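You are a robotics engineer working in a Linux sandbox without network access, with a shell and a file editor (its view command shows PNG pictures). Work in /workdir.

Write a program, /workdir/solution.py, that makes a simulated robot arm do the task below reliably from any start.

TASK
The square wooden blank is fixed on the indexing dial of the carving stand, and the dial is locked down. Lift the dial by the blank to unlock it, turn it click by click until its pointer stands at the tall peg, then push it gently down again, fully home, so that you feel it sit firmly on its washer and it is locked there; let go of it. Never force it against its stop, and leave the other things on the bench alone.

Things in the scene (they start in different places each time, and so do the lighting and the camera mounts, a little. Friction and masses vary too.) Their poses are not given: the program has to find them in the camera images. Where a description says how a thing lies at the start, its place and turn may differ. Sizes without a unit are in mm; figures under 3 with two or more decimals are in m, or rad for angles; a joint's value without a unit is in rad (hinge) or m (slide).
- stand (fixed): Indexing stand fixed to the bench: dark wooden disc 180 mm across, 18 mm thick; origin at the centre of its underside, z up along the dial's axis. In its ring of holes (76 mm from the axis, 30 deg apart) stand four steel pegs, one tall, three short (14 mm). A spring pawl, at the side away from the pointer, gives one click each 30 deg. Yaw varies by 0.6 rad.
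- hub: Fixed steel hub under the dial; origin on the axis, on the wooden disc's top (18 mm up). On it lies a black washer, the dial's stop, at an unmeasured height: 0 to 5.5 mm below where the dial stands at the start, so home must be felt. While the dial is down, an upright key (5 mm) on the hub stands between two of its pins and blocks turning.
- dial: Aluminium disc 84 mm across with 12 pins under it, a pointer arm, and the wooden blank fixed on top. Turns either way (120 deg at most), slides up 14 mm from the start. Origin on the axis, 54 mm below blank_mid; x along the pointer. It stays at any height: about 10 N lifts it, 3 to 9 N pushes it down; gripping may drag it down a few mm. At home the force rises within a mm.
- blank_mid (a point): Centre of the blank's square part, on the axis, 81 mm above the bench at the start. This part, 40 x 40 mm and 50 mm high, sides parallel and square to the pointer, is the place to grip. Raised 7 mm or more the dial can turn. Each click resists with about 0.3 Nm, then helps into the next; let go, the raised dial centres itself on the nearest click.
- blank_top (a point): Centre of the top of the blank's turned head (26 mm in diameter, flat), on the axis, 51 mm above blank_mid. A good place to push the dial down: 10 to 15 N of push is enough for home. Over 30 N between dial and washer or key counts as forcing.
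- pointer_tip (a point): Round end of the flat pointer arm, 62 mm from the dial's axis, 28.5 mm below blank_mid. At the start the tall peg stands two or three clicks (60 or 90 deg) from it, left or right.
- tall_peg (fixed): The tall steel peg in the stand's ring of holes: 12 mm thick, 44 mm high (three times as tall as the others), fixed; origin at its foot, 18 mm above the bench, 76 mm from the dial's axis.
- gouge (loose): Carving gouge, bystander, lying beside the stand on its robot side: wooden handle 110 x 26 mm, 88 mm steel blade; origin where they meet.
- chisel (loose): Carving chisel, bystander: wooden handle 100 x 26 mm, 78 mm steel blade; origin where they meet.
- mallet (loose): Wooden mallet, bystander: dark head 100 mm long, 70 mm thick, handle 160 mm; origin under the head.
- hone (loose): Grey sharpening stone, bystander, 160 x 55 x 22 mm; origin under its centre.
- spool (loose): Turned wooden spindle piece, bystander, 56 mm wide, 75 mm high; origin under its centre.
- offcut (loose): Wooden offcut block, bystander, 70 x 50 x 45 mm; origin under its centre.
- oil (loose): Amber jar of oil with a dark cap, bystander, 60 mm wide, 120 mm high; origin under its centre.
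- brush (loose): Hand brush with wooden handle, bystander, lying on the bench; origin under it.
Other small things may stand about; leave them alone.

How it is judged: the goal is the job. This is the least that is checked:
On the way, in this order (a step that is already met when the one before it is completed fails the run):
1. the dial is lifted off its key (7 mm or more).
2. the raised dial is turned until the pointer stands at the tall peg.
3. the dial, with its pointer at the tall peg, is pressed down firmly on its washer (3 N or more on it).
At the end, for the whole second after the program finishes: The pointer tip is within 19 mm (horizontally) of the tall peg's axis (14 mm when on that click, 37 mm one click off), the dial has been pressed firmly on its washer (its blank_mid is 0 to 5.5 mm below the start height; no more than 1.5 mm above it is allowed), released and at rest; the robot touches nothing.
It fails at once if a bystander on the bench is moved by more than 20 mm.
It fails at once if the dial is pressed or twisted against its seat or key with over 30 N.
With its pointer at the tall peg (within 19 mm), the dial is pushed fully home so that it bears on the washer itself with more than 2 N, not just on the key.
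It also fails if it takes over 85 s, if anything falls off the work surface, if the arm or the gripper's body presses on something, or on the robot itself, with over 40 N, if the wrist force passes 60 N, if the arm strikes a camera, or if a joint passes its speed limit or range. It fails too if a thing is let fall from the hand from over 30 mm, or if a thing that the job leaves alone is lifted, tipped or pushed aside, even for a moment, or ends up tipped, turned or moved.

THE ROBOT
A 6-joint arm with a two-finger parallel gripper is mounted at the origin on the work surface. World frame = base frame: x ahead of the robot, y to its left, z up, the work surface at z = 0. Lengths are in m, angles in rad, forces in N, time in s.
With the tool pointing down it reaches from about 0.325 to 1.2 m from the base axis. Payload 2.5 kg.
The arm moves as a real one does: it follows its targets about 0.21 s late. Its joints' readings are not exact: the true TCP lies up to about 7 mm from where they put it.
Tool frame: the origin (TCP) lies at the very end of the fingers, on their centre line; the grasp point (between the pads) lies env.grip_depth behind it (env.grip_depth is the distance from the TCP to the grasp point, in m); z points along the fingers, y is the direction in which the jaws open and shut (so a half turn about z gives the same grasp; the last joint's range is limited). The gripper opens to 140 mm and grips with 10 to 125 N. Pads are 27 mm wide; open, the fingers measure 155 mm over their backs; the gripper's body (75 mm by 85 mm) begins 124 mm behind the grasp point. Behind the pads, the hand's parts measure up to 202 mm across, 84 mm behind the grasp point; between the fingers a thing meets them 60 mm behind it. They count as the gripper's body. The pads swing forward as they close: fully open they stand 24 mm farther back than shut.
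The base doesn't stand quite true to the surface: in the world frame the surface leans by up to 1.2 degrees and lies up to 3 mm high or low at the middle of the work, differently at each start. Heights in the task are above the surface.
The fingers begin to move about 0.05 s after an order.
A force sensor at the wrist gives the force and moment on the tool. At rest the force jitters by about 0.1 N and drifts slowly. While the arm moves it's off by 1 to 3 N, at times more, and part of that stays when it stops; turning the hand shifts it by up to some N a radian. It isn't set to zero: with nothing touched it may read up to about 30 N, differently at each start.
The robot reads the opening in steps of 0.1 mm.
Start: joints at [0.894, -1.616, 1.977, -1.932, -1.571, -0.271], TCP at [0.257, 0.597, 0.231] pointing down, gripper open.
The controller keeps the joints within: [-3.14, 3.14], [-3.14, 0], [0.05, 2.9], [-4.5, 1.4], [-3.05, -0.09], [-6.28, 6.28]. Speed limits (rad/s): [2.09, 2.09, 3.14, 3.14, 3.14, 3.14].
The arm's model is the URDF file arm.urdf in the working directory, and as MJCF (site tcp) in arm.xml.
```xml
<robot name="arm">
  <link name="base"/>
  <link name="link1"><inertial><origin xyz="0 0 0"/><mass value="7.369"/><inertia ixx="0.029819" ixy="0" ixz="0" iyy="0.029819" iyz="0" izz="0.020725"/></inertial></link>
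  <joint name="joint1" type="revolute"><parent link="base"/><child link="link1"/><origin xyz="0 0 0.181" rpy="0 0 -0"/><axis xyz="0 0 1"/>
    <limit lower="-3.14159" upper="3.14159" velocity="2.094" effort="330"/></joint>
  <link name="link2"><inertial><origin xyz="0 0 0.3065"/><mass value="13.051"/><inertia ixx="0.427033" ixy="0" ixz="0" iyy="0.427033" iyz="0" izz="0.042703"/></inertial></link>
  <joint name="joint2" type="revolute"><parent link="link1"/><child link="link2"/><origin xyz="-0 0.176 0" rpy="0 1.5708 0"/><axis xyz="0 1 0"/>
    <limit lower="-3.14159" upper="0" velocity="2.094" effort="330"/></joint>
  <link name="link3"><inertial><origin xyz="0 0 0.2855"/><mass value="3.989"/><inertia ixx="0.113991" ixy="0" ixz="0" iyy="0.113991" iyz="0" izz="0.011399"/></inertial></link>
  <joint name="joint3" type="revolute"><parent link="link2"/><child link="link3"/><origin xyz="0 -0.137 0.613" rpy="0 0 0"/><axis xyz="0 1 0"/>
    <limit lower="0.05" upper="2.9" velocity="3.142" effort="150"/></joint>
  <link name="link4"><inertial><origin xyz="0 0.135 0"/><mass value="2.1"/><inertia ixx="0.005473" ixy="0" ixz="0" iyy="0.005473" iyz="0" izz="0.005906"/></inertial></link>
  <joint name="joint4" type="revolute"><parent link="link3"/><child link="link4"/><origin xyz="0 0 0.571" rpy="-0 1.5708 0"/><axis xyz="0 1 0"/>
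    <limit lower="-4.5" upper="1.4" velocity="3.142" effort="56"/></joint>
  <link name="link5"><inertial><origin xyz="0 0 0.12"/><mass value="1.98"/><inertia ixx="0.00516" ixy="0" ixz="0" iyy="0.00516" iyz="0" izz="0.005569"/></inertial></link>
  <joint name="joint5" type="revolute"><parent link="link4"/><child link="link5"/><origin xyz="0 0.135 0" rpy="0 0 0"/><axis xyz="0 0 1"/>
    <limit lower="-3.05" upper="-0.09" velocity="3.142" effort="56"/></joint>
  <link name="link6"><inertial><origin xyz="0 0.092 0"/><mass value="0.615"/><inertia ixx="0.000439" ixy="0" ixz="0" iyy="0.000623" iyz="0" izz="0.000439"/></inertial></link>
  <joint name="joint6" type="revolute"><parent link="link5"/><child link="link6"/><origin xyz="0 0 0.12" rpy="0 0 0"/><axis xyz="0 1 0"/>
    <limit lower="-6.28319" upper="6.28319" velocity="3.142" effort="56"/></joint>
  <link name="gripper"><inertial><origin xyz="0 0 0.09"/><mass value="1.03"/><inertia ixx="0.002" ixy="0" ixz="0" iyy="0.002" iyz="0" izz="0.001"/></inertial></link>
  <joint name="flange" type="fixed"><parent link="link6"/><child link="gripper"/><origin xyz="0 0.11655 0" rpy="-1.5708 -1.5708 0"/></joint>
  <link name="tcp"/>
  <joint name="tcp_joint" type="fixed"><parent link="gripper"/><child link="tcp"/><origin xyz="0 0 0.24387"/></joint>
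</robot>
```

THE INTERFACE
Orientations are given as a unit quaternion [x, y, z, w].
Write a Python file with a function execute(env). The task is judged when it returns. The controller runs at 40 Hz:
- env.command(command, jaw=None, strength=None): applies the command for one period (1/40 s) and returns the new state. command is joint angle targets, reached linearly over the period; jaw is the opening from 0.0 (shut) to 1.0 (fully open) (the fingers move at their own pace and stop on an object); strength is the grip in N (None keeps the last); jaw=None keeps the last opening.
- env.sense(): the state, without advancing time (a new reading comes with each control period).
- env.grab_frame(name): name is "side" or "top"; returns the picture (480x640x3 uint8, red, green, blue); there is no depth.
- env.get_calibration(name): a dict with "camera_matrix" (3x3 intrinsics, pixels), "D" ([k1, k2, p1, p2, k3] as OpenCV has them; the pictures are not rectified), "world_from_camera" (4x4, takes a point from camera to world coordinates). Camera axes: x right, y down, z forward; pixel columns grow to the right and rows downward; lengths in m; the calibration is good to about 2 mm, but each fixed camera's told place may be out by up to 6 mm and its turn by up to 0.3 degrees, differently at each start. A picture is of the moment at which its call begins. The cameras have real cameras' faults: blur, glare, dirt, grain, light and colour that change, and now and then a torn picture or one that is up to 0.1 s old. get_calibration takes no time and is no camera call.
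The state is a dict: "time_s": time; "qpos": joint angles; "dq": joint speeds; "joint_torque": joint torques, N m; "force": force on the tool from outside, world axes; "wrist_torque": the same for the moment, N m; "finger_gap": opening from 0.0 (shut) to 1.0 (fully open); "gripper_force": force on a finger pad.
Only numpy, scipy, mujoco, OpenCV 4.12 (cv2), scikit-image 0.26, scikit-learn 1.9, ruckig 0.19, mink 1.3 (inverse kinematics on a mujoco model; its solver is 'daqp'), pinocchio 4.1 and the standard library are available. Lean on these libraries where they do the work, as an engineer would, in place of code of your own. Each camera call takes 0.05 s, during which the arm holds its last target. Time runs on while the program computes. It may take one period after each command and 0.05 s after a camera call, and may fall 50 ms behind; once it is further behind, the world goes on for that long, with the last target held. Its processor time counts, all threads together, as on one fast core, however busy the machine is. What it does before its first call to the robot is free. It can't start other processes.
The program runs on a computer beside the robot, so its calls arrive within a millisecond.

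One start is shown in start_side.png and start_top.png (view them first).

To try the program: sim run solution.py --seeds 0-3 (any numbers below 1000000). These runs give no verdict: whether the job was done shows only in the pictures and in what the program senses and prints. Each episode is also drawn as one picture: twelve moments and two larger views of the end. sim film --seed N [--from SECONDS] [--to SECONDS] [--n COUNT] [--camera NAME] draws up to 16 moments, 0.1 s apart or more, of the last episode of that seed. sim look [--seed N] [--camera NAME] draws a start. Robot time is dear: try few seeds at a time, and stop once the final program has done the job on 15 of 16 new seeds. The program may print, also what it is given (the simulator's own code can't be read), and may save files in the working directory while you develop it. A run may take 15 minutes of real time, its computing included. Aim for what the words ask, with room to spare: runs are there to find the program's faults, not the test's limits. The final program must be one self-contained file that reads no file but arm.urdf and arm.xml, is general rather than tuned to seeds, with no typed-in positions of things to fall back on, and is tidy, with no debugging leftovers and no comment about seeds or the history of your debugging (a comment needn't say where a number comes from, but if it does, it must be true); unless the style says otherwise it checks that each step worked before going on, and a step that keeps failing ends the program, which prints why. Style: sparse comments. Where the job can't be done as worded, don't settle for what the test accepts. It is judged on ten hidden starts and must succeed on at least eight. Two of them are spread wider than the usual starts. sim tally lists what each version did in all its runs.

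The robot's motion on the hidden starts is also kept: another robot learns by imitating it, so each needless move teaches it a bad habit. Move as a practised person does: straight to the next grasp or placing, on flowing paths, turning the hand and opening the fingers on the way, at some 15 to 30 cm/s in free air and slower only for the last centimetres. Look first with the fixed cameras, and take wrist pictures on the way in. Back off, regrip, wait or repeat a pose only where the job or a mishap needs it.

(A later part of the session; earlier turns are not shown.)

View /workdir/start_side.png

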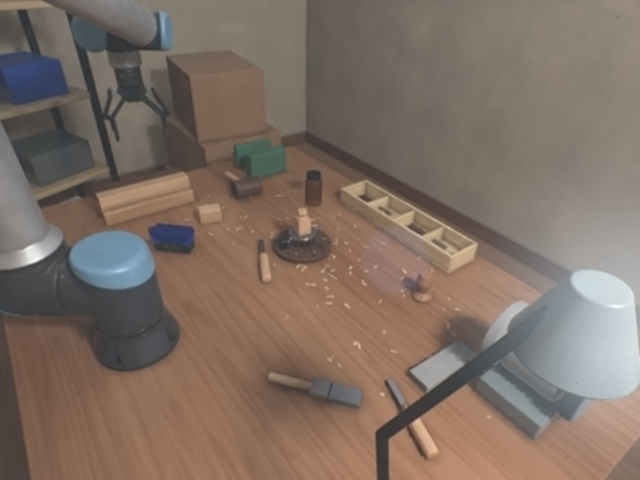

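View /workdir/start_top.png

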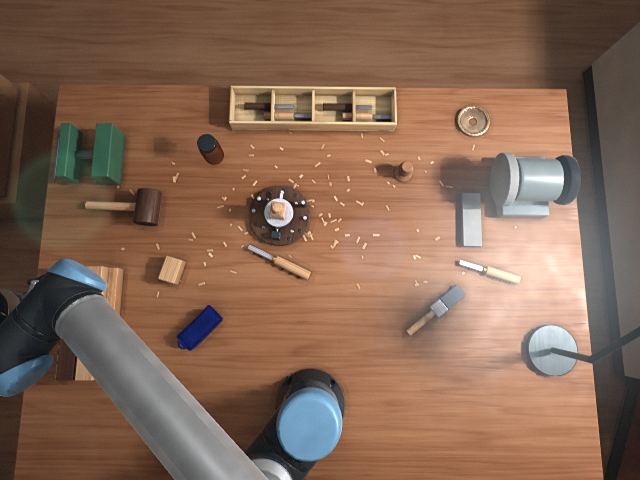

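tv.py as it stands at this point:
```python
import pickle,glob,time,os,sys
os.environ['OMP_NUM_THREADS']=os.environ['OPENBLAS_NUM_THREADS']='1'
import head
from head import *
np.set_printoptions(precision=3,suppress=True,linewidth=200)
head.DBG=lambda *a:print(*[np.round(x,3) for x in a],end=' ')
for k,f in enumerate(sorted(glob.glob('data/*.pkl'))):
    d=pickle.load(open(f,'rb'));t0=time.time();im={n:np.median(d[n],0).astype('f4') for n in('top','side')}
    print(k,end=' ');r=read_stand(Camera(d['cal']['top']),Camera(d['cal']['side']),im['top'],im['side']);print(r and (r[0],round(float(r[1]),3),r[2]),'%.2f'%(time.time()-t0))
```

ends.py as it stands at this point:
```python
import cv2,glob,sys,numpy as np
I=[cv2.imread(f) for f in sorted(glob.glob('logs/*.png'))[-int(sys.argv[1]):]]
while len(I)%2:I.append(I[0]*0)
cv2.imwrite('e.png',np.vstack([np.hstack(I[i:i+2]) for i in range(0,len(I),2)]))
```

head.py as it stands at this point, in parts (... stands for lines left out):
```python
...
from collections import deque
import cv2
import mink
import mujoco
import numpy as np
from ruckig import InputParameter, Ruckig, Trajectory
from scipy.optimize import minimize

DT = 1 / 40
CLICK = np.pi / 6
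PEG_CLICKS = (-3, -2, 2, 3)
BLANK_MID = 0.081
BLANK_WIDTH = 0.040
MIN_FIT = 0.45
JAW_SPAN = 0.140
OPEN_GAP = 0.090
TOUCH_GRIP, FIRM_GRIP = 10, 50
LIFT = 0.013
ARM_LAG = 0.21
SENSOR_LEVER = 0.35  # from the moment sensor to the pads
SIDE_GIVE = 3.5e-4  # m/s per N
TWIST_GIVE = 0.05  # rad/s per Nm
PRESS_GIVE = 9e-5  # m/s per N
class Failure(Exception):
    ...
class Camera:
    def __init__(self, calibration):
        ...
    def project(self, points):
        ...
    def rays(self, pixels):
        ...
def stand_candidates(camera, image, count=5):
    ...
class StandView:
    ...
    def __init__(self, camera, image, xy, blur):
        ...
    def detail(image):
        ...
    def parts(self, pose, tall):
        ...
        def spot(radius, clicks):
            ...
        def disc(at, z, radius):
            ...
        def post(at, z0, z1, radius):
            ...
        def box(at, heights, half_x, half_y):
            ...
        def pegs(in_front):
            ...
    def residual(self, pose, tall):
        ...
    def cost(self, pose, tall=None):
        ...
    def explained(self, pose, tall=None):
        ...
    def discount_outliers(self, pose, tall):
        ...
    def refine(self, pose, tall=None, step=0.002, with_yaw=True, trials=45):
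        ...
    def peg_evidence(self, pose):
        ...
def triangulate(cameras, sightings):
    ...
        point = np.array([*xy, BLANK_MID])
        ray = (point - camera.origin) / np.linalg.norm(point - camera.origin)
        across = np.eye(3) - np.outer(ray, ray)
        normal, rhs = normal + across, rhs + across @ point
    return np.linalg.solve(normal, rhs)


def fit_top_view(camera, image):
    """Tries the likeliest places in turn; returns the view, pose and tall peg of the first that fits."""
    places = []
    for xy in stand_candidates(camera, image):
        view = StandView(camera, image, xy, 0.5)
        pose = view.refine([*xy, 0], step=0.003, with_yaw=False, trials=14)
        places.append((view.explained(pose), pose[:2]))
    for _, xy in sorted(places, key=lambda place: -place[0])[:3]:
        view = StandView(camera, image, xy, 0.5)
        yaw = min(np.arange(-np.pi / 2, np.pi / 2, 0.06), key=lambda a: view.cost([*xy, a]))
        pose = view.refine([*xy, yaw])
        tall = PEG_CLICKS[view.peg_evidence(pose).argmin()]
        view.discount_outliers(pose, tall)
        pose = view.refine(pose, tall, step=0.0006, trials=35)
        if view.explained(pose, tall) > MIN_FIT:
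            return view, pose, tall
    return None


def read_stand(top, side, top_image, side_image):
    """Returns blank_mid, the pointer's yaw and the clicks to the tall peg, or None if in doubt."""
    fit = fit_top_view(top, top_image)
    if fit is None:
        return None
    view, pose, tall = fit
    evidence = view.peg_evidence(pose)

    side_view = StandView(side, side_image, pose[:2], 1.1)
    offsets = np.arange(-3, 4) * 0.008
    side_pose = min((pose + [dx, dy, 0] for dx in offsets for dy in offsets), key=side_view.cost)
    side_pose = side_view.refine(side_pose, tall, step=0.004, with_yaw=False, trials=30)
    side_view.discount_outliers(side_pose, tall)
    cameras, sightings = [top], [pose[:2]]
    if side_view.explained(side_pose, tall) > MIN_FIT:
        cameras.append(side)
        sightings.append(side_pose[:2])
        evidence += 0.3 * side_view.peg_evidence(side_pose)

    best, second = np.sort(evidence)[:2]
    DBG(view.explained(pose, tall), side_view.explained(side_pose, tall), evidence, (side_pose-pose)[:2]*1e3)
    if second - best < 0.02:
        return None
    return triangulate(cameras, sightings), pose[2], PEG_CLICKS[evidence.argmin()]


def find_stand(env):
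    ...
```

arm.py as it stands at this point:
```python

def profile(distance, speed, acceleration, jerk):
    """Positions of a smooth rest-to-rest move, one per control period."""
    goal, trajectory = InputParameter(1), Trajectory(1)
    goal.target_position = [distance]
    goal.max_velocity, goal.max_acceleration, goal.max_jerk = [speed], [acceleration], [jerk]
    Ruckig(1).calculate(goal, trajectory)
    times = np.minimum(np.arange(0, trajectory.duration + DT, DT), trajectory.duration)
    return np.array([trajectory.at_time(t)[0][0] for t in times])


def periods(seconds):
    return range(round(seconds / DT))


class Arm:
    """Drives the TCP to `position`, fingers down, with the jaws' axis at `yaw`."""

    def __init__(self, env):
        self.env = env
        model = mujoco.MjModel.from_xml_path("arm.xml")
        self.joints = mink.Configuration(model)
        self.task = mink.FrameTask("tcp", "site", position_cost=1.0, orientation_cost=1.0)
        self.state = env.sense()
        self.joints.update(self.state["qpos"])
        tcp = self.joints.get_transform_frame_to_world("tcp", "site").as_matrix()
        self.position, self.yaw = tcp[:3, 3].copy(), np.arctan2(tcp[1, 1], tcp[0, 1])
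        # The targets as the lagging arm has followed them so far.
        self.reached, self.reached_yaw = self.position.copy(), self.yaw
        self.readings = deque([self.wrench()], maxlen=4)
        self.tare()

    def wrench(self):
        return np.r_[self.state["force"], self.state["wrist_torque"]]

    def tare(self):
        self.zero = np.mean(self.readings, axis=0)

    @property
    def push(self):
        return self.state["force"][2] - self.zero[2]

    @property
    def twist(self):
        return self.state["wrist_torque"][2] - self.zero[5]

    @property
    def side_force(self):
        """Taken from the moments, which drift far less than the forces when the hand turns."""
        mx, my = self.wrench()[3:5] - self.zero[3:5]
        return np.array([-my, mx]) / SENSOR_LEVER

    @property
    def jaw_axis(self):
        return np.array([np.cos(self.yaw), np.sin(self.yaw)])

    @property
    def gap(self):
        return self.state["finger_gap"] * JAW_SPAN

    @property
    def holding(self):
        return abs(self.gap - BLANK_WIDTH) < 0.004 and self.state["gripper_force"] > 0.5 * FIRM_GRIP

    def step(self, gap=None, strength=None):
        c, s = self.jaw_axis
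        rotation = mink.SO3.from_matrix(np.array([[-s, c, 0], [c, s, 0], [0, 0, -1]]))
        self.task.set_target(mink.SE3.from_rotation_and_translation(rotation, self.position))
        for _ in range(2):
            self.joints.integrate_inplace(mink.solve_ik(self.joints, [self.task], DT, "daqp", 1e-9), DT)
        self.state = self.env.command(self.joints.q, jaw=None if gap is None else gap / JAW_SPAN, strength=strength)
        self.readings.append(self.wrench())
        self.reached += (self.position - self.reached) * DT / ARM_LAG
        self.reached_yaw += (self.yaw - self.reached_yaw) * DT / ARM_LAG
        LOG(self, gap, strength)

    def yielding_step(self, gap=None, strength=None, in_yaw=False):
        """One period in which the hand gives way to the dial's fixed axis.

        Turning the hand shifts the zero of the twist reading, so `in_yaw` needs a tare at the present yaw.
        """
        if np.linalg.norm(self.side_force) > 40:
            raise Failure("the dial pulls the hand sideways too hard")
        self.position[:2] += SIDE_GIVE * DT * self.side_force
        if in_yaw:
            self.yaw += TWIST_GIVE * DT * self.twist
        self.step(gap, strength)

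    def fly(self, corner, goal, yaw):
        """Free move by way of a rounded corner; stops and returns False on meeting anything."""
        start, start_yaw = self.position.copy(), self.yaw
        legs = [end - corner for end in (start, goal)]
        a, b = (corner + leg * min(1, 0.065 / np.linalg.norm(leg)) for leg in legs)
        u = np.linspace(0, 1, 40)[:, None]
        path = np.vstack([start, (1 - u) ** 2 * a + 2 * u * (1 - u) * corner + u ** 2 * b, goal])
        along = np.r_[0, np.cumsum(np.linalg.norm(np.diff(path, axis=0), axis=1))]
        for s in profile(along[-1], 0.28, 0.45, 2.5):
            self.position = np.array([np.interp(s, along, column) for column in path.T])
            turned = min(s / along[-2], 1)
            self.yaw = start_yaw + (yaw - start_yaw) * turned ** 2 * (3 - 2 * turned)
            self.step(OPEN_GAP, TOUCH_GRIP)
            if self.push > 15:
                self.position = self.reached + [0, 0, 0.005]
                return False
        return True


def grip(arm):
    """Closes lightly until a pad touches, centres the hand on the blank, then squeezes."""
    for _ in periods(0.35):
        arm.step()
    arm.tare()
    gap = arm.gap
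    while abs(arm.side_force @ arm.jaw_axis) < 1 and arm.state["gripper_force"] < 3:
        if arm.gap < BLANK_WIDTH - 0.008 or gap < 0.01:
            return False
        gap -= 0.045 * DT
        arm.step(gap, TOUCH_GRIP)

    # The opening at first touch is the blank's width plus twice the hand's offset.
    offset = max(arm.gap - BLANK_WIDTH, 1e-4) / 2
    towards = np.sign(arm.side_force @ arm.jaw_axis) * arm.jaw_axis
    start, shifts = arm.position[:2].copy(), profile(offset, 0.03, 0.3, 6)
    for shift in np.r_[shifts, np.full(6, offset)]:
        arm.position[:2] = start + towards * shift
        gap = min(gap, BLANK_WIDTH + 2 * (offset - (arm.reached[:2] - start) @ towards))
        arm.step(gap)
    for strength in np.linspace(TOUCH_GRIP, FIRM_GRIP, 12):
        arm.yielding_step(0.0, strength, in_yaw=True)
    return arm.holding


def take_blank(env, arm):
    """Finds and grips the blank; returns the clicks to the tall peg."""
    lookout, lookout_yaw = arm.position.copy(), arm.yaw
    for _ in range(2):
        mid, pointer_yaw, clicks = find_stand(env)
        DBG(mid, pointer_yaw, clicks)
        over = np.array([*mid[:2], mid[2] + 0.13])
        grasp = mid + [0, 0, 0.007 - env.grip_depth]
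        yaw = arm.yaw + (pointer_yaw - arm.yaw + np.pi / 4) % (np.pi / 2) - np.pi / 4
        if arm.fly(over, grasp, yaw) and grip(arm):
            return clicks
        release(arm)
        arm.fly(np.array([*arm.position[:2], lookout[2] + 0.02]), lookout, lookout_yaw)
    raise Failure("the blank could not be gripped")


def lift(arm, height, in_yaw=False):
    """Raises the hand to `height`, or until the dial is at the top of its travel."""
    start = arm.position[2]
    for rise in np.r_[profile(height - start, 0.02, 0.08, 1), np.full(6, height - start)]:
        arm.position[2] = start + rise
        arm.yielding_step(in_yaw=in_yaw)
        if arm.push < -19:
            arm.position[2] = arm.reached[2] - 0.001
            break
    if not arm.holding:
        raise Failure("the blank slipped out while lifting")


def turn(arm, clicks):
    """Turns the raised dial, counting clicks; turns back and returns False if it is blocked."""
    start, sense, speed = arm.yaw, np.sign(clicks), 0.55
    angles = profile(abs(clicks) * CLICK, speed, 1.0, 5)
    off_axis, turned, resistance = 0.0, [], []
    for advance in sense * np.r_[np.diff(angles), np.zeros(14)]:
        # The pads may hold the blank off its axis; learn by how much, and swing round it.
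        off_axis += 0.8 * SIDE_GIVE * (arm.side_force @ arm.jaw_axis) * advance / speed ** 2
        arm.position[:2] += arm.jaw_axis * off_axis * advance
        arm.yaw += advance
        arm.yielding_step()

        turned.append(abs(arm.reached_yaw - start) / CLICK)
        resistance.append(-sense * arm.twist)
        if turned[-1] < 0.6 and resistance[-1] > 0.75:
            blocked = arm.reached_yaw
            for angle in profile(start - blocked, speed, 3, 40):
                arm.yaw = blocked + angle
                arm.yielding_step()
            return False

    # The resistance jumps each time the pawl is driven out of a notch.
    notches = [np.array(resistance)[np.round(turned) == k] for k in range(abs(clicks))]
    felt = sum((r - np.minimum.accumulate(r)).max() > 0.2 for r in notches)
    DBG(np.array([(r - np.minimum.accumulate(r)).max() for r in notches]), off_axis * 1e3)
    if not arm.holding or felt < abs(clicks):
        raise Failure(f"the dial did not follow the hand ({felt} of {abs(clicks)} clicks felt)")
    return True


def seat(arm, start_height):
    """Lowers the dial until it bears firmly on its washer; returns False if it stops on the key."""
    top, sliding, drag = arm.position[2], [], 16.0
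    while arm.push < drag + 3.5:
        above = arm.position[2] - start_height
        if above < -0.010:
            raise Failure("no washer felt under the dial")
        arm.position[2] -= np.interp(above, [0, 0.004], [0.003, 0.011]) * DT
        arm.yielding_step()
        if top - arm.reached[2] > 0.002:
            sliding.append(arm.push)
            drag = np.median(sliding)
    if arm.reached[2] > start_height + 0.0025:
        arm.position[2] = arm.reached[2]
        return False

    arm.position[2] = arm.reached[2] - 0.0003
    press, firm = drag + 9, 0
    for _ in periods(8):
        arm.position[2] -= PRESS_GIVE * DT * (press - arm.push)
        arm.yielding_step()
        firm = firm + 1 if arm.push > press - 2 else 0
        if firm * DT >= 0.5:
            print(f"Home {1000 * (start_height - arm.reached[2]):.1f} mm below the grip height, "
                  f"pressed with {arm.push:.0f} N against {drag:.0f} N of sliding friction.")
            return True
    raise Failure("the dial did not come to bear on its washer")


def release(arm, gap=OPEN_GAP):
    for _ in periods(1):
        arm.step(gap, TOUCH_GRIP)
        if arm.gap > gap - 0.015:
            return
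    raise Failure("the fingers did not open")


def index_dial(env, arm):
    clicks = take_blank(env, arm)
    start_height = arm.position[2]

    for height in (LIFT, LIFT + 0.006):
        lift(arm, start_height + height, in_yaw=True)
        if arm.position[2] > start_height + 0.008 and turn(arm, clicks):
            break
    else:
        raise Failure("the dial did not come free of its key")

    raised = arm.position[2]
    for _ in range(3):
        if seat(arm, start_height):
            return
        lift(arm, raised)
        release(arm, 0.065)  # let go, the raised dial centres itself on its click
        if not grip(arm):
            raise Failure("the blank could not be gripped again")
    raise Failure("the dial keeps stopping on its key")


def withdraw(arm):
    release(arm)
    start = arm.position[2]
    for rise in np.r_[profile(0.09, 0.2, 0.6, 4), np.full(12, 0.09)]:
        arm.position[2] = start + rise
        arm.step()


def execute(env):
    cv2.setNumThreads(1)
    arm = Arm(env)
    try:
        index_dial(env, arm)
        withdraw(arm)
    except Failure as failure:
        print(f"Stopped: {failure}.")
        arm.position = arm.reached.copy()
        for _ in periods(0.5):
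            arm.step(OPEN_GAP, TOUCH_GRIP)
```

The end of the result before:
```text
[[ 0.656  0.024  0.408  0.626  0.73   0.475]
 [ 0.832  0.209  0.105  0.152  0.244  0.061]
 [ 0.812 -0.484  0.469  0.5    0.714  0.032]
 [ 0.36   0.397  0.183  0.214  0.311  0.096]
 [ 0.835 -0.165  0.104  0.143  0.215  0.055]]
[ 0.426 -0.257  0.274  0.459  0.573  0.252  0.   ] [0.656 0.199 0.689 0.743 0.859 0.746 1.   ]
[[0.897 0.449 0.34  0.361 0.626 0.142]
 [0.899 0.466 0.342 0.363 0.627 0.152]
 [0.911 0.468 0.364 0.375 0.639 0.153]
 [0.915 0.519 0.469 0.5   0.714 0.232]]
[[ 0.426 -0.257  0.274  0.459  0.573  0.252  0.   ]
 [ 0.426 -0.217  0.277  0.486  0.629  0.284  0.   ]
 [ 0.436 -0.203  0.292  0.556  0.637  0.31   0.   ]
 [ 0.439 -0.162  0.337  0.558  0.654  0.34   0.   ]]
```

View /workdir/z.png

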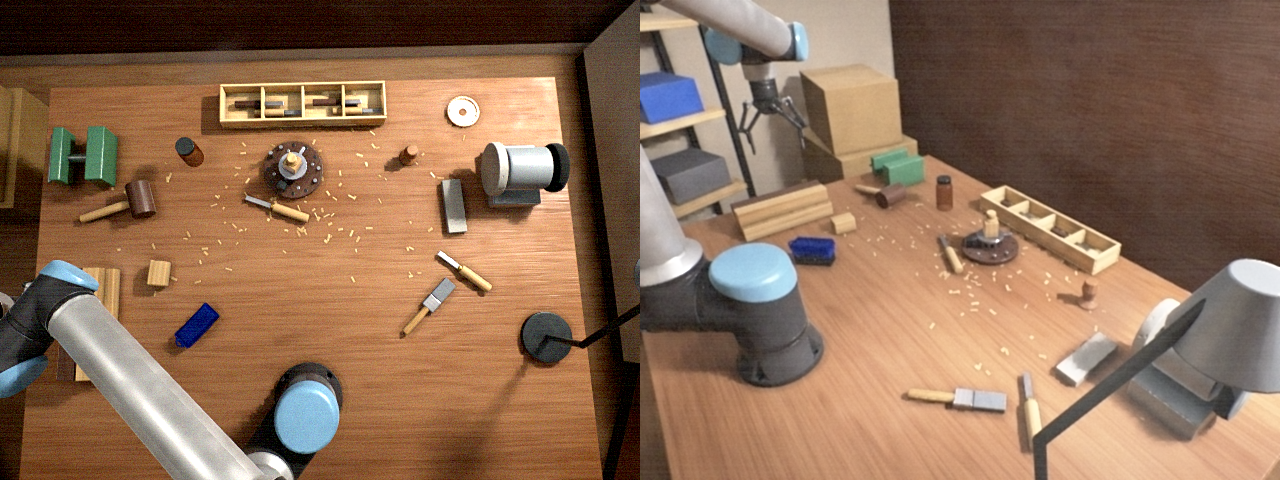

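```bash
cd /workdir; python - <<'E'
s=open('head.py').read()
a=s.index('def fit_top_view');b=s.index('    evidence = view.peg_evidence(pose)\n\n')
s=s[:a]+'''def rough_pose(camera, image):
    """Of the likeliest places, takes the one that fixes a yaw most sharply, which plain round things do not."""
    places = []
    for xy in stand_candidates(camera, image):
        view = StandView(camera, image, xy, TOP_BLUR)
        pose = view.refine([*xy, 0], step=0.003, with_yaw=False, trials=14)
        places.append((view.explained(pose), pose[:2]))
    yaws, poses = np.arange(-np.pi / 2, np.pi / 2, 0.06), []
    for _, xy in sorted(places, key=lambda place: -place[0])[:3]:
        view = StandView(camera, image, xy, TOP_BLUR)
        costs = np.array([view.cost([*xy, yaw]) for yaw in yaws])
        poses.append((np.log(np.median(costs) / costs.min()), [*xy, yaws[costs.argmin()]]))
    sharpness, pose = max(poses)
    return pose if sharpness > 0.15 else None


def read_stand(top, side, top_image, side_image):
    """Returns blank_mid, the pointer's yaw and the clicks to the tall peg, or None if in doubt."""
    pose = rough_pose(top, top_image)
    if pose is None:
        return None
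    view = StandView(top, top_image, pose[:2], TOP_BLUR)
    pose = view.refine(pose)
    tall = PEG_CLICKS[view.peg_evidence(pose).argmin()]
    view.discount_outliers(pose, tall)
    pose = view.refine(pose, tall, step=0.0006, trials=35)
'''+s[b:]
s=s.replace("pose[:2], 1.1)","pose[:2], SIDE_BLUR)").replace("MIN_FIT = 0.45","TOP_BLUR, SIDE_BLUR = 0.5, 1.1  # pixels").replace("> MIN_FIT","> 0.45")
open('head.py','w').write(s)
E
python tv.py | awk '{print $1,$(NF-2),$(NF-1),$NF}' | column -c 200; python tv.py | grep -c None
mk(){ cat head.py arm.py dev.py > $1; cat >> $1; }
mk f1.py <<'E'
def FAULT(r,first): return r[0]+[.010,.010,-.004],r[1]+.04,r[2]
E
mk f2.py <<'E'
LIFT=.009
_g=grip;_n=[0]
def grip(arm):
    ok=_g(arm);_n[0]+=1;return ok
_l=lift;_k=[0]
def lift(arm,h,in_yaw=False):
    _k[0]+=1
    if _k[0]==1:
        _l(arm,h-.006,in_yaw);z=arm.position[2];print('short lift',turn(arm,2),arm.state['time_s'])
    _l(arm,h+.004 if _k[0]==1 else h,in_yaw)
_t=turn
def turn(arm,c):
    ok=_t(arm,c)
    if ok:
        for i in range(30):arm.yaw-=np.sign(c)*.2/30;arm.yielding_step()
    return ok
_s=seat
def seat(arm,h):
    ok=_s(arm,h);print('seat',ok,arm.reached[2]-h,arm.state['time_s']);return ok
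E
sim run f1.py --seeds 10; sim run f2.py --seeds 11; python plot.py 2; python ends.py 2
```

View /workdir/p.png

View /workdir/e.png

```text
0
seed 10: ran (20.66 s, 0.76 s of it while the program computed)
  peaks (forces smoothed over 0.04 s; joint_speed as a share of its limit): {'wrist_N': 20.76, 'joint_speed': 0.28}
  printed:
    0.798 0.693 [0.343 0.349 0.332 0.   ] [1.387 7.458]
    [ 0.569 -0.     0.078] -0.39 3
    [0.478 0.535 0.546] -16.812
    Home 1.5 mm below the grip height, pressed with 12 N against 5 N of sliding friction.
seed 10 drawn, picture: /workdir/pics/film_74_10.png
1 run
seed 11: ran (25.89 s, 0.64 s of it while the program computed)
  peaks (forces smoothed over 0.04 s; joint_speed as a share of its limit): {'wrist_N': 23.82, 'joint_speed': 0.28}
  printed:
    0.63 0.707 [0.222 0.201 0.183 0.001] [10.421  2.167]
    [ 0.592 -0.009  0.082] -0.565 3
    short lift False 8.7167
    [0.472 0.608 0.587] -0.836
    seat False 0.006199759481391398 15.2667
    Home -0.1 mm below the grip height, pressed with 12 N against 5 N of sliding friction.
    seat True 8.775518662954007e-05 20.8417
seed 11 drawn, picture: /workdir/pics/film_75_11.png
1 run
bash: column: command not found
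```

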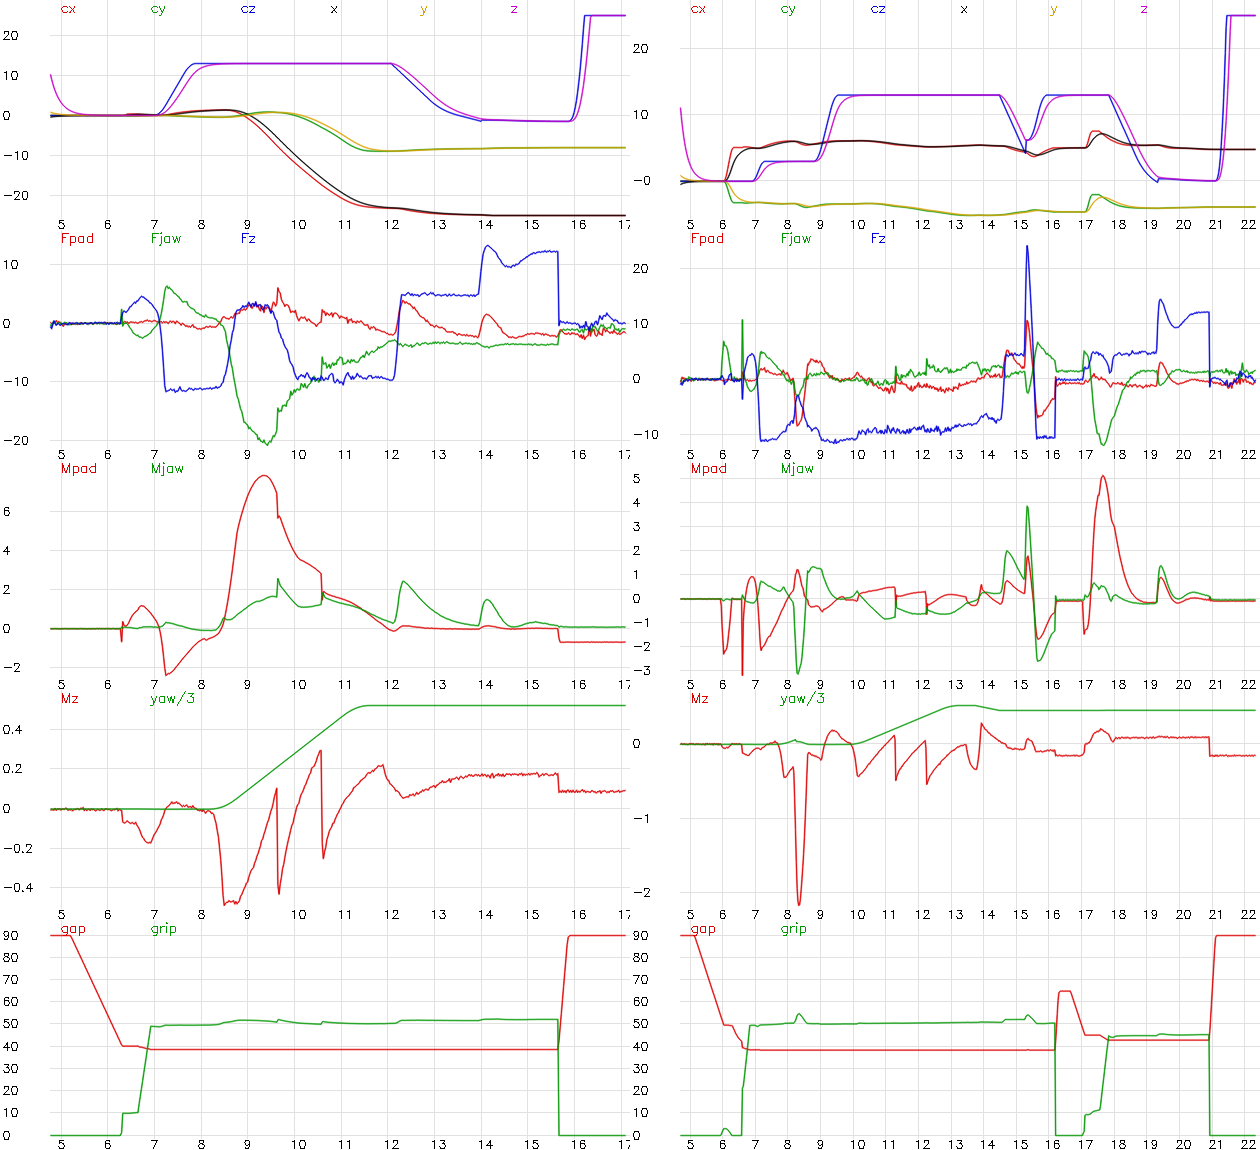

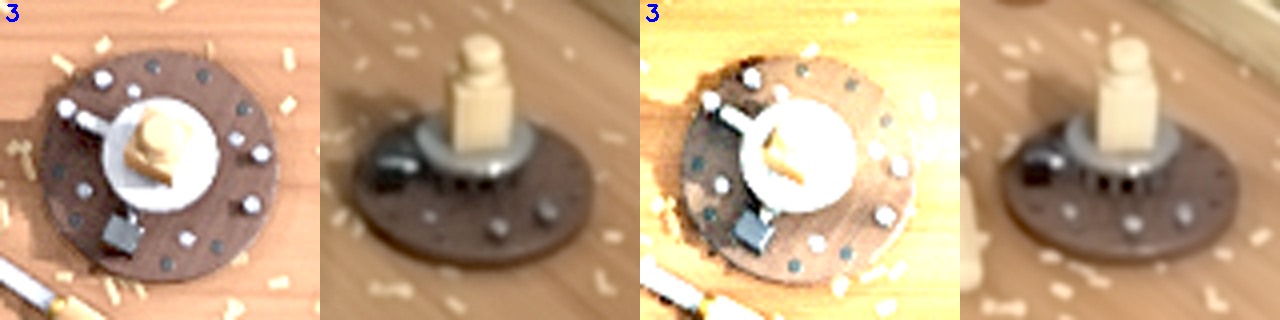

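```bash
cd /workdir; python - <<'E'
s=open('arm.py').read()
def R(a,b):
    global s
    assert a in s,a
    s=s.replace(a,b)
R('''        if turned[-1] < 0.6 and resistance[-1] > 0.75:
            blocked = arm.reached_yaw
            for angle in profile(start - blocked, speed, 3, 40):
                arm.yaw = blocked + angle
                arm.yielding_step()
''','''        if turned[-1] < 0.45 and resistance[-1] > 0.7:
            arm.yaw = start
            for _ in periods(0.6):
                arm.yielding_step()
''')
R("profile(abs(clicks) * CLICK, speed, 1.0, 5)","profile(abs(clicks) * CLICK, speed, 0.6, 5)")
R("[0.003, 0.011]","[0.003, 0.009]")
open('arm.py','w').write(s)
E
{ cat head.py arm.py dev.py; sed -n '/^LIFT=.009/,$p' f2.py; } > f3.py; sim run f3.py --seeds 11
python - <<'E'
import numpy as np,glob
L=np.load(sorted(glob.glob('/workdir/logs/*.npy'))[-1]);b=L[np.argmax(L[:,15]<80),9:15];k=(L[:,0]>6)&(L[:,0]<10);print('Mz',abs(L[k,14]-b[5]).max(),'Fz',(L[:,11]-b[2]).max())
E
cat head.py arm.py | grep -v -E '^\s+(DBG|LOG)\(' > solution.py; cat solution.py
```

```text
seed 11: ran (26.67 s, 0.64 s of it while the program computed)
  peaks (forces smoothed over 0.04 s; joint_speed as a share of its limit): {'wrist_N': 17.68, 'joint_speed': 0.28}
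  printed:
    0.63 0.707 [0.222 0.201 0.183 0.001] [10.421  2.167]
    [ 0.592 -0.009  0.082] -0.565 3
    short lift False 8.8917
    [0.435 0.593 0.577] -0.827
    seat False 0.006324701308623754 15.8417
    Home -0.1 mm below the grip height, pressed with 12 N against 5 N of sliding friction.
    seat True 0.00011194639160216902 21.6167
seed 11 drawn, picture: /workdir/pics/film_76_11.png
1 run
Mz 1.3122531553535217 Fz 18.278005228377154
"""Lift the carving stand's dial, index it to the tall peg and seat it again."""
from collections import deque

import cv2
import mink
import mujoco
import numpy as np
from ruckig import InputParameter, Ruckig, Trajectory
from scipy.optimize import minimize

DT = 1 / 40
CLICK = np.pi / 6
PEG_CLICKS = (-3, -2, 2, 3)
BLANK_MID = 0.081
BLANK_WIDTH = 0.040
TOP_BLUR, SIDE_BLUR = 0.5, 1.1  # pixels
JAW_SPAN = 0.140
OPEN_GAP = 0.090
TOUCH_GRIP, FIRM_GRIP = 10, 50
LIFT = 0.013
ARM_LAG = 0.21
SENSOR_LEVER = 0.35  # from the moment sensor to the pads
SIDE_GIVE = 3.5e-4  # m/s per N
TWIST_GIVE = 0.05  # rad/s per Nm
PRESS_GIVE = 9e-5  # m/s per N


class Failure(Exception):
    pass


class Camera:
    def __init__(self, calibration):
        self.K = np.asarray(calibration["camera_matrix"], float)
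        self.D = np.asarray(calibration["D"], float)
        pose = np.asarray(calibration["world_from_camera"], float)
        self.R, self.origin = pose[:3, :3], pose[:3, 3]

    def project(self, points):
        local = (points - self.origin) @ self.R
        xy = local[..., :2] / local[..., 2:]
        r2 = (xy ** 2).sum(-1, keepdims=True)
        xy = xy * (1 + r2 * (self.D[0] + r2 * (self.D[1] + r2 * self.D[4])))
        return xy * np.diag(self.K)[:2] + self.K[:2, 2]

    def rays(self, pixels):
        xy = cv2.undistortPoints(pixels.reshape(-1, 1, 2).astype(float), self.K, self.D)[:, 0]
        return np.c_[xy, np.ones(len(xy))] @ self.R.T


def stand_candidates(camera, image, count=5):
    """Places on the bench that look like a bright disc inside a dark ring."""
    step, half = 0.003, 35
    xs, ys = np.arange(0.15, 1.1, step), np.arange(-0.65, 0.65, step)
    x, y = np.meshgrid(xs, ys, indexing="ij")
    pixels = camera.project(np.stack([x, y, np.full_like(x, 0.045)], -1)).astype(np.float32)
    plan = np.log(cv2.remap(image, pixels, None, cv2.INTER_LINEAR, borderMode=cv2.BORDER_REPLICATE) + 10)
    axis = np.arange(-half, half + 1) * step
    r = np.hypot(*np.meshgrid(axis, axis))
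    score = 0
    for channel, bench in ((0, 1.0), (2, 0.4)):
        template = np.where(r < 0.042, 1, np.where(r < 0.09, 0, bench)).astype(np.float32)
        score = score + cv2.matchTemplate(plan[..., channel].copy(), template, cv2.TM_CCOEFF_NORMED)
    for _ in range(count):
        i, j = np.unravel_index(score.argmax(), score.shape)
        yield np.array([xs[i + half], ys[j + half]])
        score[max(i - 20, 0):i + 20, max(j - 20, 0):j + 20] = -2


class StandView:
    """A patch of a picture, compared with a drawing of the stand in which each part takes its best colour.

    A pose is (x, y, pointer yaw); `tall` is the tall peg's place in clicks from the pointer.
    Points in a horizontal plane are complex numbers.
    """

    def __init__(self, camera, image, xy, blur):
        self.blur = blur
        self.pixel = np.float32(np.linalg.norm([*xy, 0.03] - camera.origin) / camera.K[0, 0])
        ring = np.array([[np.cos(a), np.sin(a), 0] for a in np.arange(12) * CLICK])
        hull = np.vstack([ring * r + [*xy, z] for r, z in ((0.105, 0), (0.095, 0.065), (0.03, 0.145))])
        outline = camera.project(hull)
        size = np.array(image.shape[1::-1])
        u0, v0 = np.clip(outline.min(0).astype(int), 0, size - 16)
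        u1, v1 = np.clip(outline.max(0).astype(int) + 2, 16, size)
        self.shape = (v1 - v0, u1 - u0)
        rays = camera.rays(np.stack(np.meshgrid(np.arange(u0, u1), np.arange(v0, v1)), -1))
        self.slope = ((rays[:, 0] + 1j * rays[:, 1]) / rays[:, 2]).astype(np.complex64)
        self.ground = complex(*camera.origin[:2]) - self.slope * float(camera.origin[2])
        self.target = self.detail(np.sqrt(image[v0:v1, u0:u1]))
        inside = np.zeros(self.shape, np.float32)
        cv2.fillConvexPoly(inside, cv2.convexHull(np.int32(outline - [u0, v0])), 1)
        self.weight = self.inside = inside.reshape(-1, 1)

    @staticmethod
    def detail(image):
        """Damps broad shadows and glare."""
        return (image - 0.9 * cv2.blur(image, (11, 11))).reshape(-1, image.shape[2])

    def parts(self, pose, tall):
        """Signed distance from each pixel's ray to each part, hindmost part first."""
        turn = complex(np.exp(-1j * pose[2]))
        ground, slope = (self.ground - complex(*pose[:2])) * turn, self.slope * turn
        inverse = -slope.conj() / (abs(slope) ** 2 + 1e-9)

        def spot(radius, clicks):
            return complex(radius * np.exp(1j * clicks * CLICK))

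        def disc(at, z, radius):
            return abs(ground + slope * z - at) - radius

        def post(at, z0, z1, radius):
            return disc(at, np.clip(((ground - at) * inverse).real, z0, z1), radius)

        def box(at, heights, half_x, half_y):
            p = ground - at + slope * np.float32(heights)[:, None]
            return np.maximum(abs(p.real) - half_x, abs(p.imag) - half_y).min(0)

        def pegs(in_front):
            for k in PEG_CLICKS:
                at, top = spot(0.076, k), 0.062 if k == tall else 0.032
                if ((at * slope.mean().conj()).real > 0) == in_front:
                    yield post(at, 0.018, top, 0.006)
                    yield disc(at, top, 0.006)

        yield post(0, 0, 0.018, 0.09)
        yield disc(0, 0.018, 0.09)
        yield np.min([disc(spot(0.076, k), 0.018, 0.005) for k in (-5, -4, -1, 0, 1, 4, 5)], 0)
        for k in (-4.5, -1.5, 1.5, 4.5):  # screws
            yield disc(spot(0.06, k), 0.02, 0.0045)
        yield from pegs(False)
        yield post(0, 0.018, 0.052, 0.038)  # hub and pins
        yield box(-0.0625, np.linspace(0.018, 0.041, 5), 0.0115, 0.013)  # pawl
        yield box(-0.0625, [0.041], 0.0115, 0.013)
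        pointer = ground + slope * 0.0535
        yield abs(pointer - np.clip(pointer.real, 0, 0.062)) - 0.005
        yield post(0, 0.052, 0.056, 0.042)  # dial
        yield disc(0, 0.056, 0.042)
        yield box(0, np.linspace(0.056, 0.106, 12), 0.02, 0.02)  # blank
        yield box(0, [0.106], 0.02, 0.02)
        yield post(0, 0.106, 0.132, 0.013)
        yield disc(0, 0.132, 0.013)
        yield from pegs(True)

    def residual(self, pose, tall):
        cover = np.clip(0.5 - np.array(list(self.parts(pose, tall))) / self.pixel, 0, 1)
        clear = np.ones_like(cover[0])
        for layer in cover[::-1]:
            layer *= clear
            clear -= layer
        layers = np.ascontiguousarray(np.vstack([cover, clear]).T).reshape(*self.shape, -1)
        basis = self.detail(cv2.GaussianBlur(layers, (0, 0), self.blur)) * self.weight
        target = self.target * self.weight
        colours = np.linalg.solve(basis.T @ basis + 1e-3 * np.eye(basis.shape[1]), basis.T @ target)
        return target - basis @ colours

    def cost(self, pose, tall=None):
        return (self.residual(pose, tall) ** 2).sum()

    def explained(self, pose, tall=None):
        mean = (self.target * self.weight ** 2).sum(0) / (self.weight ** 2).sum()
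        return 1 - self.cost(pose, tall) / (((self.target - mean) * self.weight) ** 2).sum()

    def discount_outliers(self, pose, tall):
        self.weight = self.inside
        error = np.linalg.norm(self.residual(pose, tall), axis=1, keepdims=True)
        scale = 4 * np.median(error[self.inside > 0]) + 1e-6
        self.weight = np.float32(self.inside / np.sqrt(1 + (error / scale) ** 2))

    def refine(self, pose, tall=None, step=0.002, with_yaw=True, trials=45):
        axes = np.diag([step, step, step / 0.07])[:3 if with_yaw else 2]
        simplex = np.vstack([np.zeros(len(axes)), -np.eye(len(axes))])
        options = {"initial_simplex": simplex, "maxfev": trials, "xatol": 0.04, "fatol": np.inf}
        fit = minimize(lambda x: self.cost(pose + x @ axes, tall), simplex[0], method="Nelder-Mead", options=options)
        return pose + fit.x @ axes

    def peg_evidence(self, pose):
        costs = np.array([self.cost(pose, k) for k in PEG_CLICKS])
        return np.log(costs / costs.min())


def triangulate(cameras, sightings):
    """The point nearest to the lines of sight, held towards the blank's nominal height."""
    normal = np.diag([0, 0, 2.0])
    rhs = normal @ [0, 0, BLANK_MID]
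    for camera, xy in zip(cameras, sightings):
        point = np.array([*xy, BLANK_MID])
        ray = (point - camera.origin) / np.linalg.norm(point - camera.origin)
        across = np.eye(3) - np.outer(ray, ray)
        normal, rhs = normal + across, rhs + across @ point
    return np.linalg.solve(normal, rhs)


def rough_pose(camera, image):
    """Of the likeliest places, takes the one that fixes a yaw most sharply, which plain round things do not."""
    places = []
    for xy in stand_candidates(camera, image):
        view = StandView(camera, image, xy, TOP_BLUR)
        pose = view.refine([*xy, 0], step=0.003, with_yaw=False, trials=14)
        places.append((view.explained(pose), pose[:2]))
    yaws, poses = np.arange(-np.pi / 2, np.pi / 2, 0.06), []
    for _, xy in sorted(places, key=lambda place: -place[0])[:3]:
        view = StandView(camera, image, xy, TOP_BLUR)
        costs = np.array([view.cost([*xy, yaw]) for yaw in yaws])
        poses.append((np.log(np.median(costs) / costs.min()), [*xy, yaws[costs.argmin()]]))
    sharpness, pose = max(poses)
    return pose if sharpness > 0.15 else None


def read_stand(top, side, top_image, side_image):
    """Returns blank_mid, the pointer's yaw and the clicks to the tall peg, or None if in doubt."""
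    pose = rough_pose(top, top_image)
    if pose is None:
        return None
    view = StandView(top, top_image, pose[:2], TOP_BLUR)
    pose = view.refine(pose)
    tall = PEG_CLICKS[view.peg_evidence(pose).argmin()]
    view.discount_outliers(pose, tall)
    pose = view.refine(pose, tall, step=0.0006, trials=35)
    evidence = view.peg_evidence(pose)

    side_view = StandView(side, side_image, pose[:2], SIDE_BLUR)
    offsets = np.arange(-3, 4) * 0.008
    side_pose = min((pose + [dx, dy, 0] for dx in offsets for dy in offsets), key=side_view.cost)
    side_pose = side_view.refine(side_pose, tall, step=0.004, with_yaw=False, trials=30)
    side_view.discount_outliers(side_pose, tall)
    cameras, sightings = [top], [pose[:2]]
    if side_view.explained(side_pose, tall) > 0.45:
        cameras.append(side)
        sightings.append(side_pose[:2])
        evidence += 0.3 * side_view.peg_evidence(side_pose)

    best, second = np.sort(evidence)[:2]
    if second - best < 0.02:
        return None
    return triangulate(cameras, sightings), pose[2], PEG_CLICKS[evidence.argmin()]


def find_stand(env):
    names = ("top", "side")
    cameras = [Camera(env.get_calibration(name)) for name in names]
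    frames = {name: [] for name in names}
    for _ in range(4):
        for name in ("top", "side", "top", "side", "top", "side", "top"):
            frames[name].append(env.grab_frame(name))
        stand = read_stand(*cameras, *(np.float32(np.median(frames[name], axis=0)) for name in names))
        if stand is not None:
            return stand
    raise Failure("the stand and its tall peg could not be made out in the pictures")


def profile(distance, speed, acceleration, jerk):
    """Positions of a smooth rest-to-rest move, one per control period."""
    goal, trajectory = InputParameter(1), Trajectory(1)
    goal.target_position = [distance]
    goal.max_velocity, goal.max_acceleration, goal.max_jerk = [speed], [acceleration], [jerk]
    Ruckig(1).calculate(goal, trajectory)
    times = np.minimum(np.arange(0, trajectory.duration + DT, DT), trajectory.duration)
    return np.array([trajectory.at_time(t)[0][0] for t in times])


def periods(seconds):
    return range(round(seconds / DT))


class Arm:
    """Drives the TCP to `position`, fingers down, with the jaws' axis at `yaw`."""

    def __init__(self, env):
        self.env = env
        model = mujoco.MjModel.from_xml_path("arm.xml")
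        self.joints = mink.Configuration(model)
        self.task = mink.FrameTask("tcp", "site", position_cost=1.0, orientation_cost=1.0)
        self.state = env.sense()
        self.joints.update(self.state["qpos"])
        tcp = self.joints.get_transform_frame_to_world("tcp", "site").as_matrix()
        self.position, self.yaw = tcp[:3, 3].copy(), np.arctan2(tcp[1, 1], tcp[0, 1])
        # The targets as the lagging arm has followed them so far.
        self.reached, self.reached_yaw = self.position.copy(), self.yaw
        self.readings = deque([self.wrench()], maxlen=4)
        self.tare()

    def wrench(self):
        return np.r_[self.state["force"], self.state["wrist_torque"]]

    def tare(self):
        self.zero = np.mean(self.readings, axis=0)

    @property
    def push(self):
        return self.state["force"][2] - self.zero[2]

    @property
    def twist(self):
        return self.state["wrist_torque"][2] - self.zero[5]

    @property
    def side_force(self):
        """Taken from the moments, which drift far less than the forces when the hand turns."""
        mx, my = self.wrench()[3:5] - self.zero[3:5]
        return np.array([-my, mx]) / SENSOR_LEVER

    @property
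    def jaw_axis(self):
        return np.array([np.cos(self.yaw), np.sin(self.yaw)])

    @property
    def gap(self):
        return self.state["finger_gap"] * JAW_SPAN

    @property
    def holding(self):
        return abs(self.gap - BLANK_WIDTH) < 0.004 and self.state["gripper_force"] > 0.5 * FIRM_GRIP

    def step(self, gap=None, strength=None):
        c, s = self.jaw_axis
        rotation = mink.SO3.from_matrix(np.array([[-s, c, 0], [c, s, 0], [0, 0, -1]]))
        self.task.set_target(mink.SE3.from_rotation_and_translation(rotation, self.position))
        for _ in range(2):
            self.joints.integrate_inplace(mink.solve_ik(self.joints, [self.task], DT, "daqp", 1e-9), DT)
        self.state = self.env.command(self.joints.q, jaw=None if gap is None else gap / JAW_SPAN, strength=strength)
        self.readings.append(self.wrench())
        self.reached += (self.position - self.reached) * DT / ARM_LAG
        self.reached_yaw += (self.yaw - self.reached_yaw) * DT / ARM_LAG

    def yielding_step(self, gap=None, strength=None, in_yaw=False):
        """One period in which the hand gives way to the dial's fixed axis.

        Turning the hand shifts the zero of the twist reading, so `in_yaw` needs a tare at the present yaw.
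        """
        if np.linalg.norm(self.side_force) > 40:
            raise Failure("the dial pulls the hand sideways too hard")
        self.position[:2] += SIDE_GIVE * DT * self.side_force
        if in_yaw:
            self.yaw += TWIST_GIVE * DT * self.twist
        self.step(gap, strength)

    def fly(self, corner, goal, yaw):
        """Free move by way of a rounded corner; stops and returns False on meeting anything."""
        start, start_yaw = self.position.copy(), self.yaw
        legs = [end - corner for end in (start, goal)]
        a, b = (corner + leg * min(1, 0.065 / np.linalg.norm(leg)) for leg in legs)
        u = np.linspace(0, 1, 40)[:, None]
        path = np.vstack([start, (1 - u) ** 2 * a + 2 * u * (1 - u) * corner + u ** 2 * b, goal])
        along = np.r_[0, np.cumsum(np.linalg.norm(np.diff(path, axis=0), axis=1))]
        for s in profile(along[-1], 0.28, 0.45, 2.5):
            self.position = np.array([np.interp(s, along, column) for column in path.T])
            turned = min(s / along[-2], 1)
            self.yaw = start_yaw + (yaw - start_yaw) * turned ** 2 * (3 - 2 * turned)
            self.step(OPEN_GAP, TOUCH_GRIP)
            if self.push > 15:
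                self.position = self.reached + [0, 0, 0.005]
                return False
        return True


def grip(arm):
    """Closes lightly until a pad touches, centres the hand on the blank, then squeezes."""
    for _ in periods(0.35):
        arm.step()
    arm.tare()
    gap = arm.gap
    while abs(arm.side_force @ arm.jaw_axis) < 1 and arm.state["gripper_force"] < 3:
        if arm.gap < BLANK_WIDTH - 0.008 or gap < 0.01:
            return False
        gap -= 0.045 * DT
        arm.step(gap, TOUCH_GRIP)

    # The opening at first touch is the blank's width plus twice the hand's offset.
    offset = max(arm.gap - BLANK_WIDTH, 1e-4) / 2
    towards = np.sign(arm.side_force @ arm.jaw_axis) * arm.jaw_axis
    start, shifts = arm.position[:2].copy(), profile(offset, 0.03, 0.3, 6)
    for shift in np.r_[shifts, np.full(6, offset)]:
        arm.position[:2] = start + towards * shift
        gap = min(gap, BLANK_WIDTH + 2 * (offset - (arm.reached[:2] - start) @ towards))
        arm.step(gap)
    for strength in np.linspace(TOUCH_GRIP, FIRM_GRIP, 12):
        arm.yielding_step(0.0, strength, in_yaw=True)
    return arm.holding


def take_blank(env, arm):
    """Finds and grips the blank; returns the clicks to the tall peg."""
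    lookout, lookout_yaw = arm.position.copy(), arm.yaw
    for _ in range(2):
        mid, pointer_yaw, clicks = find_stand(env)
        over = np.array([*mid[:2], mid[2] + 0.13])
        grasp = mid + [0, 0, 0.007 - env.grip_depth]
        yaw = arm.yaw + (pointer_yaw - arm.yaw + np.pi / 4) % (np.pi / 2) - np.pi / 4
        if arm.fly(over, grasp, yaw) and grip(arm):
            return clicks
        release(arm)
        arm.fly(np.array([*arm.position[:2], lookout[2] + 0.02]), lookout, lookout_yaw)
    raise Failure("the blank could not be gripped")


def lift(arm, height, in_yaw=False):
    """Raises the hand to `height`, or until the dial is at the top of its travel."""
    start = arm.position[2]
    for rise in np.r_[profile(height - start, 0.02, 0.08, 1), np.full(6, height - start)]:
        arm.position[2] = start + rise
        arm.yielding_step(in_yaw=in_yaw)
        if arm.push < -19:
            arm.position[2] = arm.reached[2] - 0.001
            break
    if not arm.holding:
        raise Failure("the blank slipped out while lifting")


def turn(arm, clicks):
    """Turns the raised dial, counting clicks; turns back and returns False if it is blocked."""
    start, sense, speed = arm.yaw, np.sign(clicks), 0.55
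    angles = profile(abs(clicks) * CLICK, speed, 0.6, 5)
    off_axis, turned, resistance = 0.0, [], []
    for advance in sense * np.r_[np.diff(angles), np.zeros(14)]:
        # The pads may hold the blank off its axis; learn by how much, and swing round it.
        off_axis += 0.8 * SIDE_GIVE * (arm.side_force @ arm.jaw_axis) * advance / speed ** 2
        arm.position[:2] += arm.jaw_axis * off_axis * advance
        arm.yaw += advance
        arm.yielding_step()

        turned.append(abs(arm.reached_yaw - start) / CLICK)
        resistance.append(-sense * arm.twist)
        if turned[-1] < 0.45 and resistance[-1] > 0.7:
            arm.yaw = start
            for _ in periods(0.6):
                arm.yielding_step()
            return False

    # The resistance jumps each time the pawl is driven out of a notch.
    notches = [np.array(resistance)[np.round(turned) == k] for k in range(abs(clicks))]
    felt = sum((r - np.minimum.accumulate(r)).max() > 0.2 for r in notches)
    if not arm.holding or felt < abs(clicks):
        raise Failure(f"the dial did not follow the hand ({felt} of {abs(clicks)} clicks felt)")
    return True


def seat(arm, start_height):
    """Lowers the dial until it bears firmly on its washer; returns False if it stops on the key."""
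    top, sliding, drag = arm.position[2], [], 16.0
    while arm.push < drag + 3.5:
        above = arm.position[2] - start_height
        if above < -0.010:
            raise Failure("no washer felt under the dial")
        arm.position[2] -= np.interp(above, [0, 0.004], [0.003, 0.009]) * DT
        arm.yielding_step()
        if top - arm.reached[2] > 0.002:
            sliding.append(arm.push)
            drag = np.median(sliding)
    if arm.reached[2] > start_height + 0.0025:
        arm.position[2] = arm.reached[2]
        return False

    arm.position[2] = arm.reached[2] - 0.0003
    press, firm = drag + 9, 0
    for _ in periods(8):
        arm.position[2] -= PRESS_GIVE * DT * (press - arm.push)
        arm.yielding_step()
        firm = firm + 1 if arm.push > press - 2 else 0
        if firm * DT >= 0.5:
            print(f"Home {1000 * (start_height - arm.reached[2]):.1f} mm below the grip height, "
                  f"pressed with {arm.push:.0f} N against {drag:.0f} N of sliding friction.")
            return True
    raise Failure("the dial did not come to bear on its washer")


def release(arm, gap=OPEN_GAP):
    for _ in periods(1):
        arm.step(gap, TOUCH_GRIP)
        if arm.gap > gap - 0.015:
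            return
    raise Failure("the fingers did not open")


def index_dial(env, arm):
    clicks = take_blank(env, arm)
    start_height = arm.position[2]

    for height in (LIFT, LIFT + 0.006):
        lift(arm, start_height + height, in_yaw=True)
        if arm.position[2] > start_height + 0.008 and turn(arm, clicks):
            break
    else:
        raise Failure("the dial did not come free of its key")

    raised = arm.position[2]
    for _ in range(3):
        if seat(arm, start_height):
            return
        lift(arm, raised)
        release(arm, 0.065)  # let go, the raised dial centres itself on its click
        if not grip(arm):
            raise Failure("the blank could not be gripped again")
    raise Failure("the dial keeps stopping on its key")


def withdraw(arm):
    release(arm)
    start = arm.position[2]
    for rise in np.r_[profile(0.09, 0.2, 0.6, 4), np.full(12, 0.09)]:
        arm.position[2] = start + rise
        arm.step()


def execute(env):
    cv2.setNumThreads(1)
    arm = Arm(env)
    try:
        index_dial(env, arm)
        withdraw(arm)
    except Failure as failure:
        print(f"Stopped: {failure}.")
        arm.position = arm.reached.copy()
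        for _ in periods(0.5):
            arm.step(OPEN_GAP, TOUCH_GRIP)
```

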